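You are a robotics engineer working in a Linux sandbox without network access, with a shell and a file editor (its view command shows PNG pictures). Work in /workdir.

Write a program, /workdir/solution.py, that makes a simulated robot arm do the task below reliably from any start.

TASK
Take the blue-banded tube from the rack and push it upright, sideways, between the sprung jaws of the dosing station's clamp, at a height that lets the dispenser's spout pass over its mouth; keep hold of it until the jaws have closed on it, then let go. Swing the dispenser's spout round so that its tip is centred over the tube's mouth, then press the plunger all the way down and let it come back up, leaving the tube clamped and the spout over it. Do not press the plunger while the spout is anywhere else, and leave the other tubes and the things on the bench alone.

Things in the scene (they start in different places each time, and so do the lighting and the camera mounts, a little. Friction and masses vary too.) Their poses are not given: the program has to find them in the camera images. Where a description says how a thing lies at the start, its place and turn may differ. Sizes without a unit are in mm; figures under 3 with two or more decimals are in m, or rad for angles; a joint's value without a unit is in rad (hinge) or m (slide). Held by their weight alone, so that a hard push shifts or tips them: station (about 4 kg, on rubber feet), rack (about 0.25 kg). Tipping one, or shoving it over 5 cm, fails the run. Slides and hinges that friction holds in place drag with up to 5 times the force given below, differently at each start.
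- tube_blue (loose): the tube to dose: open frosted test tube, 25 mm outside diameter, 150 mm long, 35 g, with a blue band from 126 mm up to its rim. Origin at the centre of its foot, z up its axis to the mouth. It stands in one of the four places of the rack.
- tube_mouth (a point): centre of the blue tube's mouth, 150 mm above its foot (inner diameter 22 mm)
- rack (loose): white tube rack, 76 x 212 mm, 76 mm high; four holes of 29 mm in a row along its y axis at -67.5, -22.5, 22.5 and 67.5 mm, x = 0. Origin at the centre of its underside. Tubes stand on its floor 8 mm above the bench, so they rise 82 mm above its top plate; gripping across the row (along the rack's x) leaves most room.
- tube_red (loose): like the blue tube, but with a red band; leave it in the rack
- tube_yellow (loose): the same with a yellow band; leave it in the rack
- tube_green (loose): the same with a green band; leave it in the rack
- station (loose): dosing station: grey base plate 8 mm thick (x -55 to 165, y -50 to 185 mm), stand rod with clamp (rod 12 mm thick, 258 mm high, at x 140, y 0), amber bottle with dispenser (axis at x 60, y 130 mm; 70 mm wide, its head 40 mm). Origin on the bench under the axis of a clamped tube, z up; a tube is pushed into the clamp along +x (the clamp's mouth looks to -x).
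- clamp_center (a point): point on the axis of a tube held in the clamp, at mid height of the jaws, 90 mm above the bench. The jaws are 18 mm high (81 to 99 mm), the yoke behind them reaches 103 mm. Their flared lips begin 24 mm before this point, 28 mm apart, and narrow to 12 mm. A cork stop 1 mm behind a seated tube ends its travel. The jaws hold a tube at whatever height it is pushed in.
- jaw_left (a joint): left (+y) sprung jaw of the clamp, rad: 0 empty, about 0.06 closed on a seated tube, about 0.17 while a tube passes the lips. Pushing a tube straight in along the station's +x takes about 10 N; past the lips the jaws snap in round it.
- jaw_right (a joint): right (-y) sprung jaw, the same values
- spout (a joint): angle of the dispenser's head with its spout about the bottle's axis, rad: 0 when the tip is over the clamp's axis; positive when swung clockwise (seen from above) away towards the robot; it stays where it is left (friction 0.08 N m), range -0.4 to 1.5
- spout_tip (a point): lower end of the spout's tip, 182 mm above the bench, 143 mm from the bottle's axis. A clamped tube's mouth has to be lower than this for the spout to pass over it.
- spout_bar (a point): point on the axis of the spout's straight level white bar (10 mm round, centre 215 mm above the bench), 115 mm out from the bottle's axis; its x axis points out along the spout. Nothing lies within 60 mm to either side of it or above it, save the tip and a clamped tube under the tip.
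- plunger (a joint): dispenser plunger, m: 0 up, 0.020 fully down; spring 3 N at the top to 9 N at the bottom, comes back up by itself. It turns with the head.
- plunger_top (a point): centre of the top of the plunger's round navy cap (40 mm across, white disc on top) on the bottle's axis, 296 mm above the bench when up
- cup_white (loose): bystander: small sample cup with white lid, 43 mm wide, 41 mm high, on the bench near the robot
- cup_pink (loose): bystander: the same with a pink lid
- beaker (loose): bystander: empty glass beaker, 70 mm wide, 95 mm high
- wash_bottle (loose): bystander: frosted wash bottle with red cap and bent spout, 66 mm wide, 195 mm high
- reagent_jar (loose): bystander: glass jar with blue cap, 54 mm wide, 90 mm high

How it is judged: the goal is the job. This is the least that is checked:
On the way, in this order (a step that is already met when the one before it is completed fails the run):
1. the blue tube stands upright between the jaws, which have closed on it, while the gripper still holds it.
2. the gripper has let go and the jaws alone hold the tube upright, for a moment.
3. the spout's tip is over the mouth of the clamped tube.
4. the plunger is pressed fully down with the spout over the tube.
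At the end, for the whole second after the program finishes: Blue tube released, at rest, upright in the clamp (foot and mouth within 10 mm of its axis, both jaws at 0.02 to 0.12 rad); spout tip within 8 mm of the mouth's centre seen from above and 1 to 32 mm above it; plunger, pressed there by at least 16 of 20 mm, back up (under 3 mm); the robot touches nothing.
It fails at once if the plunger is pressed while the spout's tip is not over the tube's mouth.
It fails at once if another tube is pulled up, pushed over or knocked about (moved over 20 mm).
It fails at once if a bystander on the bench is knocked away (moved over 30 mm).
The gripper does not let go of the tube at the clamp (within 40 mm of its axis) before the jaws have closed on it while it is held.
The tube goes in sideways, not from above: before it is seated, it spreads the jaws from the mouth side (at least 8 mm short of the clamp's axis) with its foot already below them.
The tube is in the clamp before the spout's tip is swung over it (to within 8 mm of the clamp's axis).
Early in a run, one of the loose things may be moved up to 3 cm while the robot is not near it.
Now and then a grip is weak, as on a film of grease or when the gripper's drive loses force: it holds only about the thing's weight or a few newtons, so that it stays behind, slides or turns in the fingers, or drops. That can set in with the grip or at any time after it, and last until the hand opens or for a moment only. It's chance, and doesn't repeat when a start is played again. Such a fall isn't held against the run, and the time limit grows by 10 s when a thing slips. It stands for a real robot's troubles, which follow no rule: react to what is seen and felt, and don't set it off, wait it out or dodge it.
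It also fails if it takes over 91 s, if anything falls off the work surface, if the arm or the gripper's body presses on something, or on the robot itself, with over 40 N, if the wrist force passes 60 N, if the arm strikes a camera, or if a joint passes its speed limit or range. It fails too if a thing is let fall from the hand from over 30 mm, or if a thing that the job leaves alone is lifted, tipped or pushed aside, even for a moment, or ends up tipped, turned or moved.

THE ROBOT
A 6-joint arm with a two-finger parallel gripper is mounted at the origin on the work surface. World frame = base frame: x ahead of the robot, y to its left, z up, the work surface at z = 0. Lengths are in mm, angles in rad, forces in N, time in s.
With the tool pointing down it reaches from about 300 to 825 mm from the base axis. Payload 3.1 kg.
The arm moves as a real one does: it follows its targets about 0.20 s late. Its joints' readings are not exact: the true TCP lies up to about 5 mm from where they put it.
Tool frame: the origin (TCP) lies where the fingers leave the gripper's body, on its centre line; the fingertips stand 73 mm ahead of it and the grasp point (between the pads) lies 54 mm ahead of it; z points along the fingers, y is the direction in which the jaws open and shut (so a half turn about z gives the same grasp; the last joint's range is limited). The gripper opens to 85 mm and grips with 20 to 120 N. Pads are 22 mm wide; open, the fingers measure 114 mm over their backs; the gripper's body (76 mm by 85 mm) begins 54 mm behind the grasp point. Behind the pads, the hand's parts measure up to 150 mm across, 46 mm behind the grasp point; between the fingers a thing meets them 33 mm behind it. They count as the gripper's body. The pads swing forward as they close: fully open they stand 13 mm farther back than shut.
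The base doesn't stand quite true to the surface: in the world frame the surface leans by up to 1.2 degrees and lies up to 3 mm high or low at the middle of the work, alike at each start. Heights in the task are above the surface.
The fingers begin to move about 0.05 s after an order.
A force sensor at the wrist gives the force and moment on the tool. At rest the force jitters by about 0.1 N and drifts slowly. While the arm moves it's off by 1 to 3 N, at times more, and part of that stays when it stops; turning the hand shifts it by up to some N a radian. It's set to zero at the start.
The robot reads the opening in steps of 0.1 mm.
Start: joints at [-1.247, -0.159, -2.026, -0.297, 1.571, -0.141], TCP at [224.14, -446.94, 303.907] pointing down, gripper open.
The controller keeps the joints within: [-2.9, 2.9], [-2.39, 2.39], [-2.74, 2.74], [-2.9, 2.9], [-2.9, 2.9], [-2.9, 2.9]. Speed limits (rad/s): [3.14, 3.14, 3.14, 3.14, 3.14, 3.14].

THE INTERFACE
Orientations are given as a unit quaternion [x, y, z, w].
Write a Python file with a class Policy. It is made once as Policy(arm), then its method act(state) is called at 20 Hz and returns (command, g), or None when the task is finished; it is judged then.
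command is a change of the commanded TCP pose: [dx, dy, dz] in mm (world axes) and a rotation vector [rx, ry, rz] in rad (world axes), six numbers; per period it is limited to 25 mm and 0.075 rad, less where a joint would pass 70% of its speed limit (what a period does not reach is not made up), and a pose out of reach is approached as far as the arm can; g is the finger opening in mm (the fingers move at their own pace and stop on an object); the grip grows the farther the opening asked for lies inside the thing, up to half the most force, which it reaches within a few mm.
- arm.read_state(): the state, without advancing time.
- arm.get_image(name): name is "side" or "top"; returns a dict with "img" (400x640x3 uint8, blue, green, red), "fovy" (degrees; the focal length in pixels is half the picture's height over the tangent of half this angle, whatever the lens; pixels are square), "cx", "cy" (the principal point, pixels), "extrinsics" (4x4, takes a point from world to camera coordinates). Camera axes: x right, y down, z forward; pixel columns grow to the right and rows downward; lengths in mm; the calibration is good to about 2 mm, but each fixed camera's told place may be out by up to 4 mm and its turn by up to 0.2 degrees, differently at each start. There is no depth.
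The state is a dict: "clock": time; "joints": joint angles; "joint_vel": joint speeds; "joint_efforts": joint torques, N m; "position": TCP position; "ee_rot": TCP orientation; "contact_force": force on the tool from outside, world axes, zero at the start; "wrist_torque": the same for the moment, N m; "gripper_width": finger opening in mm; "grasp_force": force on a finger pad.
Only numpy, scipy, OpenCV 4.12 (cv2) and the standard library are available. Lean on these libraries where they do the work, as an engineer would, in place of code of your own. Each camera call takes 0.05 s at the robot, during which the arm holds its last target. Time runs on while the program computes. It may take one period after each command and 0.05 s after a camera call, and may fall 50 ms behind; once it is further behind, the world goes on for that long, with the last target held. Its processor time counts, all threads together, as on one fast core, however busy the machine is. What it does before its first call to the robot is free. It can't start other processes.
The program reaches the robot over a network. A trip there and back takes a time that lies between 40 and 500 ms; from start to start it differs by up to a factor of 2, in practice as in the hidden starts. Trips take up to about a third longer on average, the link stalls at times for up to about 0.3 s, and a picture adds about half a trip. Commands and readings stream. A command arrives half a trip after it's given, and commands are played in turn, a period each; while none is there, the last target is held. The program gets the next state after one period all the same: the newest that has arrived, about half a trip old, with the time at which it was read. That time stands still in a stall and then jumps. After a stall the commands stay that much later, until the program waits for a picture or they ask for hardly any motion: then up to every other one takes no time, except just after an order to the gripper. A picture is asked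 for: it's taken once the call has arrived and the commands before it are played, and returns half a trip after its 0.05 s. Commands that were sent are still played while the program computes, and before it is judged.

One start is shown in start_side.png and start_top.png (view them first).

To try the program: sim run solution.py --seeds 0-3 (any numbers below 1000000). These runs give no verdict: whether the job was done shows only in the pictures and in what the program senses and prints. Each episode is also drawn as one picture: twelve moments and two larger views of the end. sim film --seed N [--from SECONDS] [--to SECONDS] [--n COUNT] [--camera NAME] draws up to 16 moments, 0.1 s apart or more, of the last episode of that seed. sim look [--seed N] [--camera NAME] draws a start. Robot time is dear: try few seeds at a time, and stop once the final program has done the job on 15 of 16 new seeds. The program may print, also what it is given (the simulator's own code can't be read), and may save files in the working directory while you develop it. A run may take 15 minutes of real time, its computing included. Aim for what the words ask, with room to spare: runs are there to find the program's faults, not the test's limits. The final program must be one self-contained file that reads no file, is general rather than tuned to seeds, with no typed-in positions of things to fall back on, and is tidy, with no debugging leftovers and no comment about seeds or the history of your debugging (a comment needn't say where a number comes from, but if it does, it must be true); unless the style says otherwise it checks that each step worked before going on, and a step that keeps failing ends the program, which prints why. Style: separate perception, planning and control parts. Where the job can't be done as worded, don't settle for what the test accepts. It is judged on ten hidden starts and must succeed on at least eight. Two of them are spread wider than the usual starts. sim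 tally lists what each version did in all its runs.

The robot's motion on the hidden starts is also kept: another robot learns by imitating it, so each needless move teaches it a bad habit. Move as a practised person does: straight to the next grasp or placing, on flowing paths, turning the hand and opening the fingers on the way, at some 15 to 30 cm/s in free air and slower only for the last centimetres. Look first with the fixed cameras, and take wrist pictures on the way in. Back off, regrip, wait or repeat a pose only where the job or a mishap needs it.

View /workdir/start_side.png

View /workdir/start_top.png

```bash
cd /workdir; ls -la; sim --help; sim run --help; sim look --help; sim film --help; nproc; python3 -c "import cv2,scipy,numpy;print(cv2.__version__,scipy.__version__,numpy.__version__)"; pip list 2>/dev/null
```

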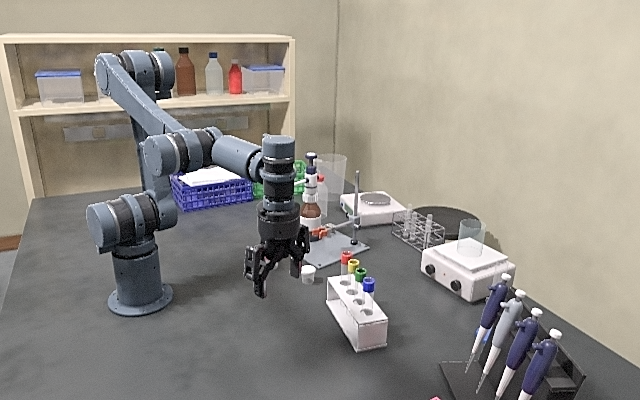

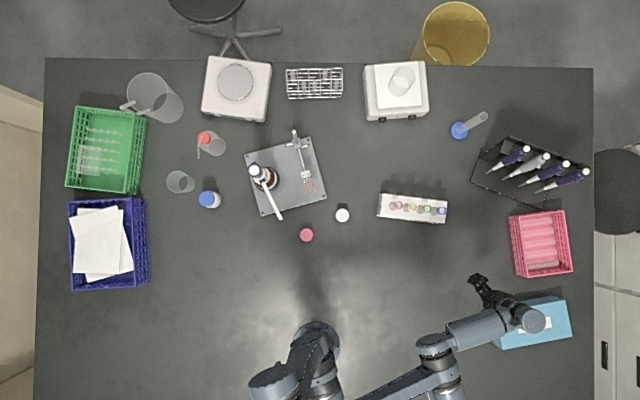

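```text
total 752
drwxr-xr-x  3 agent agent   4096 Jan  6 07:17 .
drwxr-xr-x 23 root  root    4096 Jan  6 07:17 ..
drwxr-xr-x  2 agent agent   4096 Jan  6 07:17 pics
-rw-r--r--  1 agent agent 388656 Jan  1  1970 start_side.png
-rw-r--r--  1 agent agent 366714 Jan  1  1970 start_top.png
usage: sim [-h] {run,look,film,tally} ...

positional arguments:
  {run,look,film,tally}

options:
  -h, --help            show this help message and exit
usage: sim run [-h] [--seeds SEEDS] [--film] program

positional arguments:
  program

options:
  -h, --help     show this help message and exit
  --seeds SEEDS
  --film
usage: sim look [-h] [--seed SEED] [--camera CAMERA]

options:
  -h, --help       show this help message and exit
  --seed SEED
  --camera CAMERA
usage: sim film [-h] [--seed SEED] [--from START] [--to STOP] [--n N]
                [--camera CAMERA]

options:
  -h, --help       show this help message and exit
  --seed SEED
  --from START
  --to STOP
  --n N
  --camera CAMERA
4
4.12.0 1.16.1 2.3.5
```

```bash
cd /workdir; mkdir -p dev data; cat > dev/probe.py <<'E'
import numpy as np, pickle, time, os, glob
class Policy:
    def __init__(s, arm):
        s.arm=arm; s.n=0
    def act(s, st):
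        d={'st':st}
        print(st)
        for c in ('top','side'):
            d[c]=s.arm.get_image(c); print(c,{k:v for k,v in d[c].items() if k!='img'}, s.arm.read_state()['clock'])
        k=len(glob.glob('/workdir/data/p*.pkl'))
        pickle.dump(d,open('/workdir/data/p%d_%d.pkl'%(k,os.getpid()),'wb'))
        return None
E
time sim run dev/probe.py --seeds 0; ls data pics; time sim look --seed 1; sim tally
```

```text
seed 0: ran (1.74 s)
  peaks (forces smoothed over 0.04 s; joint_speed as a share of its limit): {'wrist_N': 0.04, 'joint_speed': 0.0}
  printed:
    {'clock': 0.0, 'joints': array([-1.2502408 , -0.15849565, -2.03287482, -0.28929162,  1.57197459,
           -0.1410186 ]), 'joint_vel': array([ 0.0012973 , -0.00128678, -0.00133214,  0.00010775, -0.00038696,
            0.00010582]), 'joint_efforts': array([ 1.74291501e-01, -2.32620216e+01,  1.82650112e+01, -4.46052962e+00,
            5.48093620e-03,  1.48667340e-02]), 'position': array([ 221.92794444, -444.77110562,  298.65412554]), 'ee_rot': array([ 0.85008124, -0.52660278, -0.00510774, -0.0050316 ]), 'contact_force': array([0., 0., 0.]), 'wrist_torque': array([-5.74161962e-05, -8.07864224e-04,  4.88685471e-04]), 'grasp_force': 0.0, 'gripper_width': 85.40999999999998}
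    top {'fovy': 53.789001264104996, 'cx': 318.31805287218083, 'cy': 203.29444170786005, 'extrinsics': array([[-5.93207929e-03, -9.99980200e-01, -2.09978675e-03,
             1.39452611e+00],
           [-9.98566102e-01,  6.03538316e-03, -5.31912922e-02,
             5.12324776e+02],
           [ 5.32029121e-02,  1.78124091e-03, -9.98582133e-01,
             1.29571641e+03],
           [ 0.00000000e+00,  0.00000000e+00,  0.00000000e+00,
             1.00000000e+00]])} 0.1583
    side {'fovy': 44.967148834041346, 'cx': 315.60117328884206, 'cy': 203.88261517797318, 'extrinsics': array([[ 9.09696267e-01, -4.15248407e-01, -4.63285696e-03,
            -4.61509260e+02],
           [-1.52116482e-01, -3.22823608e-01, -9.34154962e-01,
             2.47370947e+02],
           [ 3.86410764e-01,  8.50502016e-01, -3.56837558e-01,
             1.26189545e+03],
           [ 0.00000000e+00,  0.00000000e+00,  0.00000000e+00,
             1.00000000e+00]])} 0.375
1 run
data:
p0_863.pkl

pics:
picture: /workdir/pics/look_1.png
version 1, dev/probe.py: 1 runs, on seeds 0; peak wrist force 0 N, highest fall 0 mm, largest shift of a thing to be left alone 0 mm
The program as it stands hasn't run.

real	0m3.938s
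user	0m0.019s
sys	0m0.004s

real	0m2.534s
user	0m0.026s
sys	0m0.000s
```

View /workdir/pics/look_1.png

```bash
cd /workdir; sim look --seed 1 --camera foo; sim look --seed 2 --camera top; python3 -c "
import cv2,glob
for f in glob.glob('pics/*'): print(f,cv2.imread(f).shape)
import pickle
d=pickle.load(open(glob.glob('data/p0*')[0],'rb'))
a=cv2.resize(d['top']['img'][110:260,220:470],None,fx=5,fy=5,interpolation=cv2.INTER_CUBIC)
b=cv2.resize(d['side']['img'][130:370,220:470],None,fx=5,fy=5,interpolation=cv2.INTER_CUBIC)
cv2.imwrite('a.png',a);cv2.imwrite('b.png',b)
"
```

View /workdir/a.png

View /workdir/b.png

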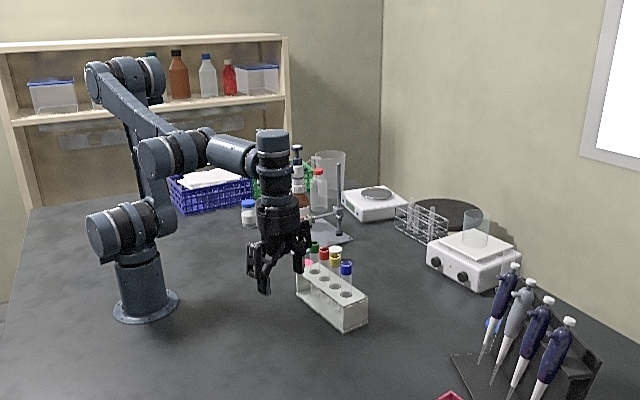

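```text
picture: /workdir/pics/look_3.png
pics/look_3.png (400, 640, 3)
pics/look_1.png (400, 640, 3)
refused: cameras: side, top
```

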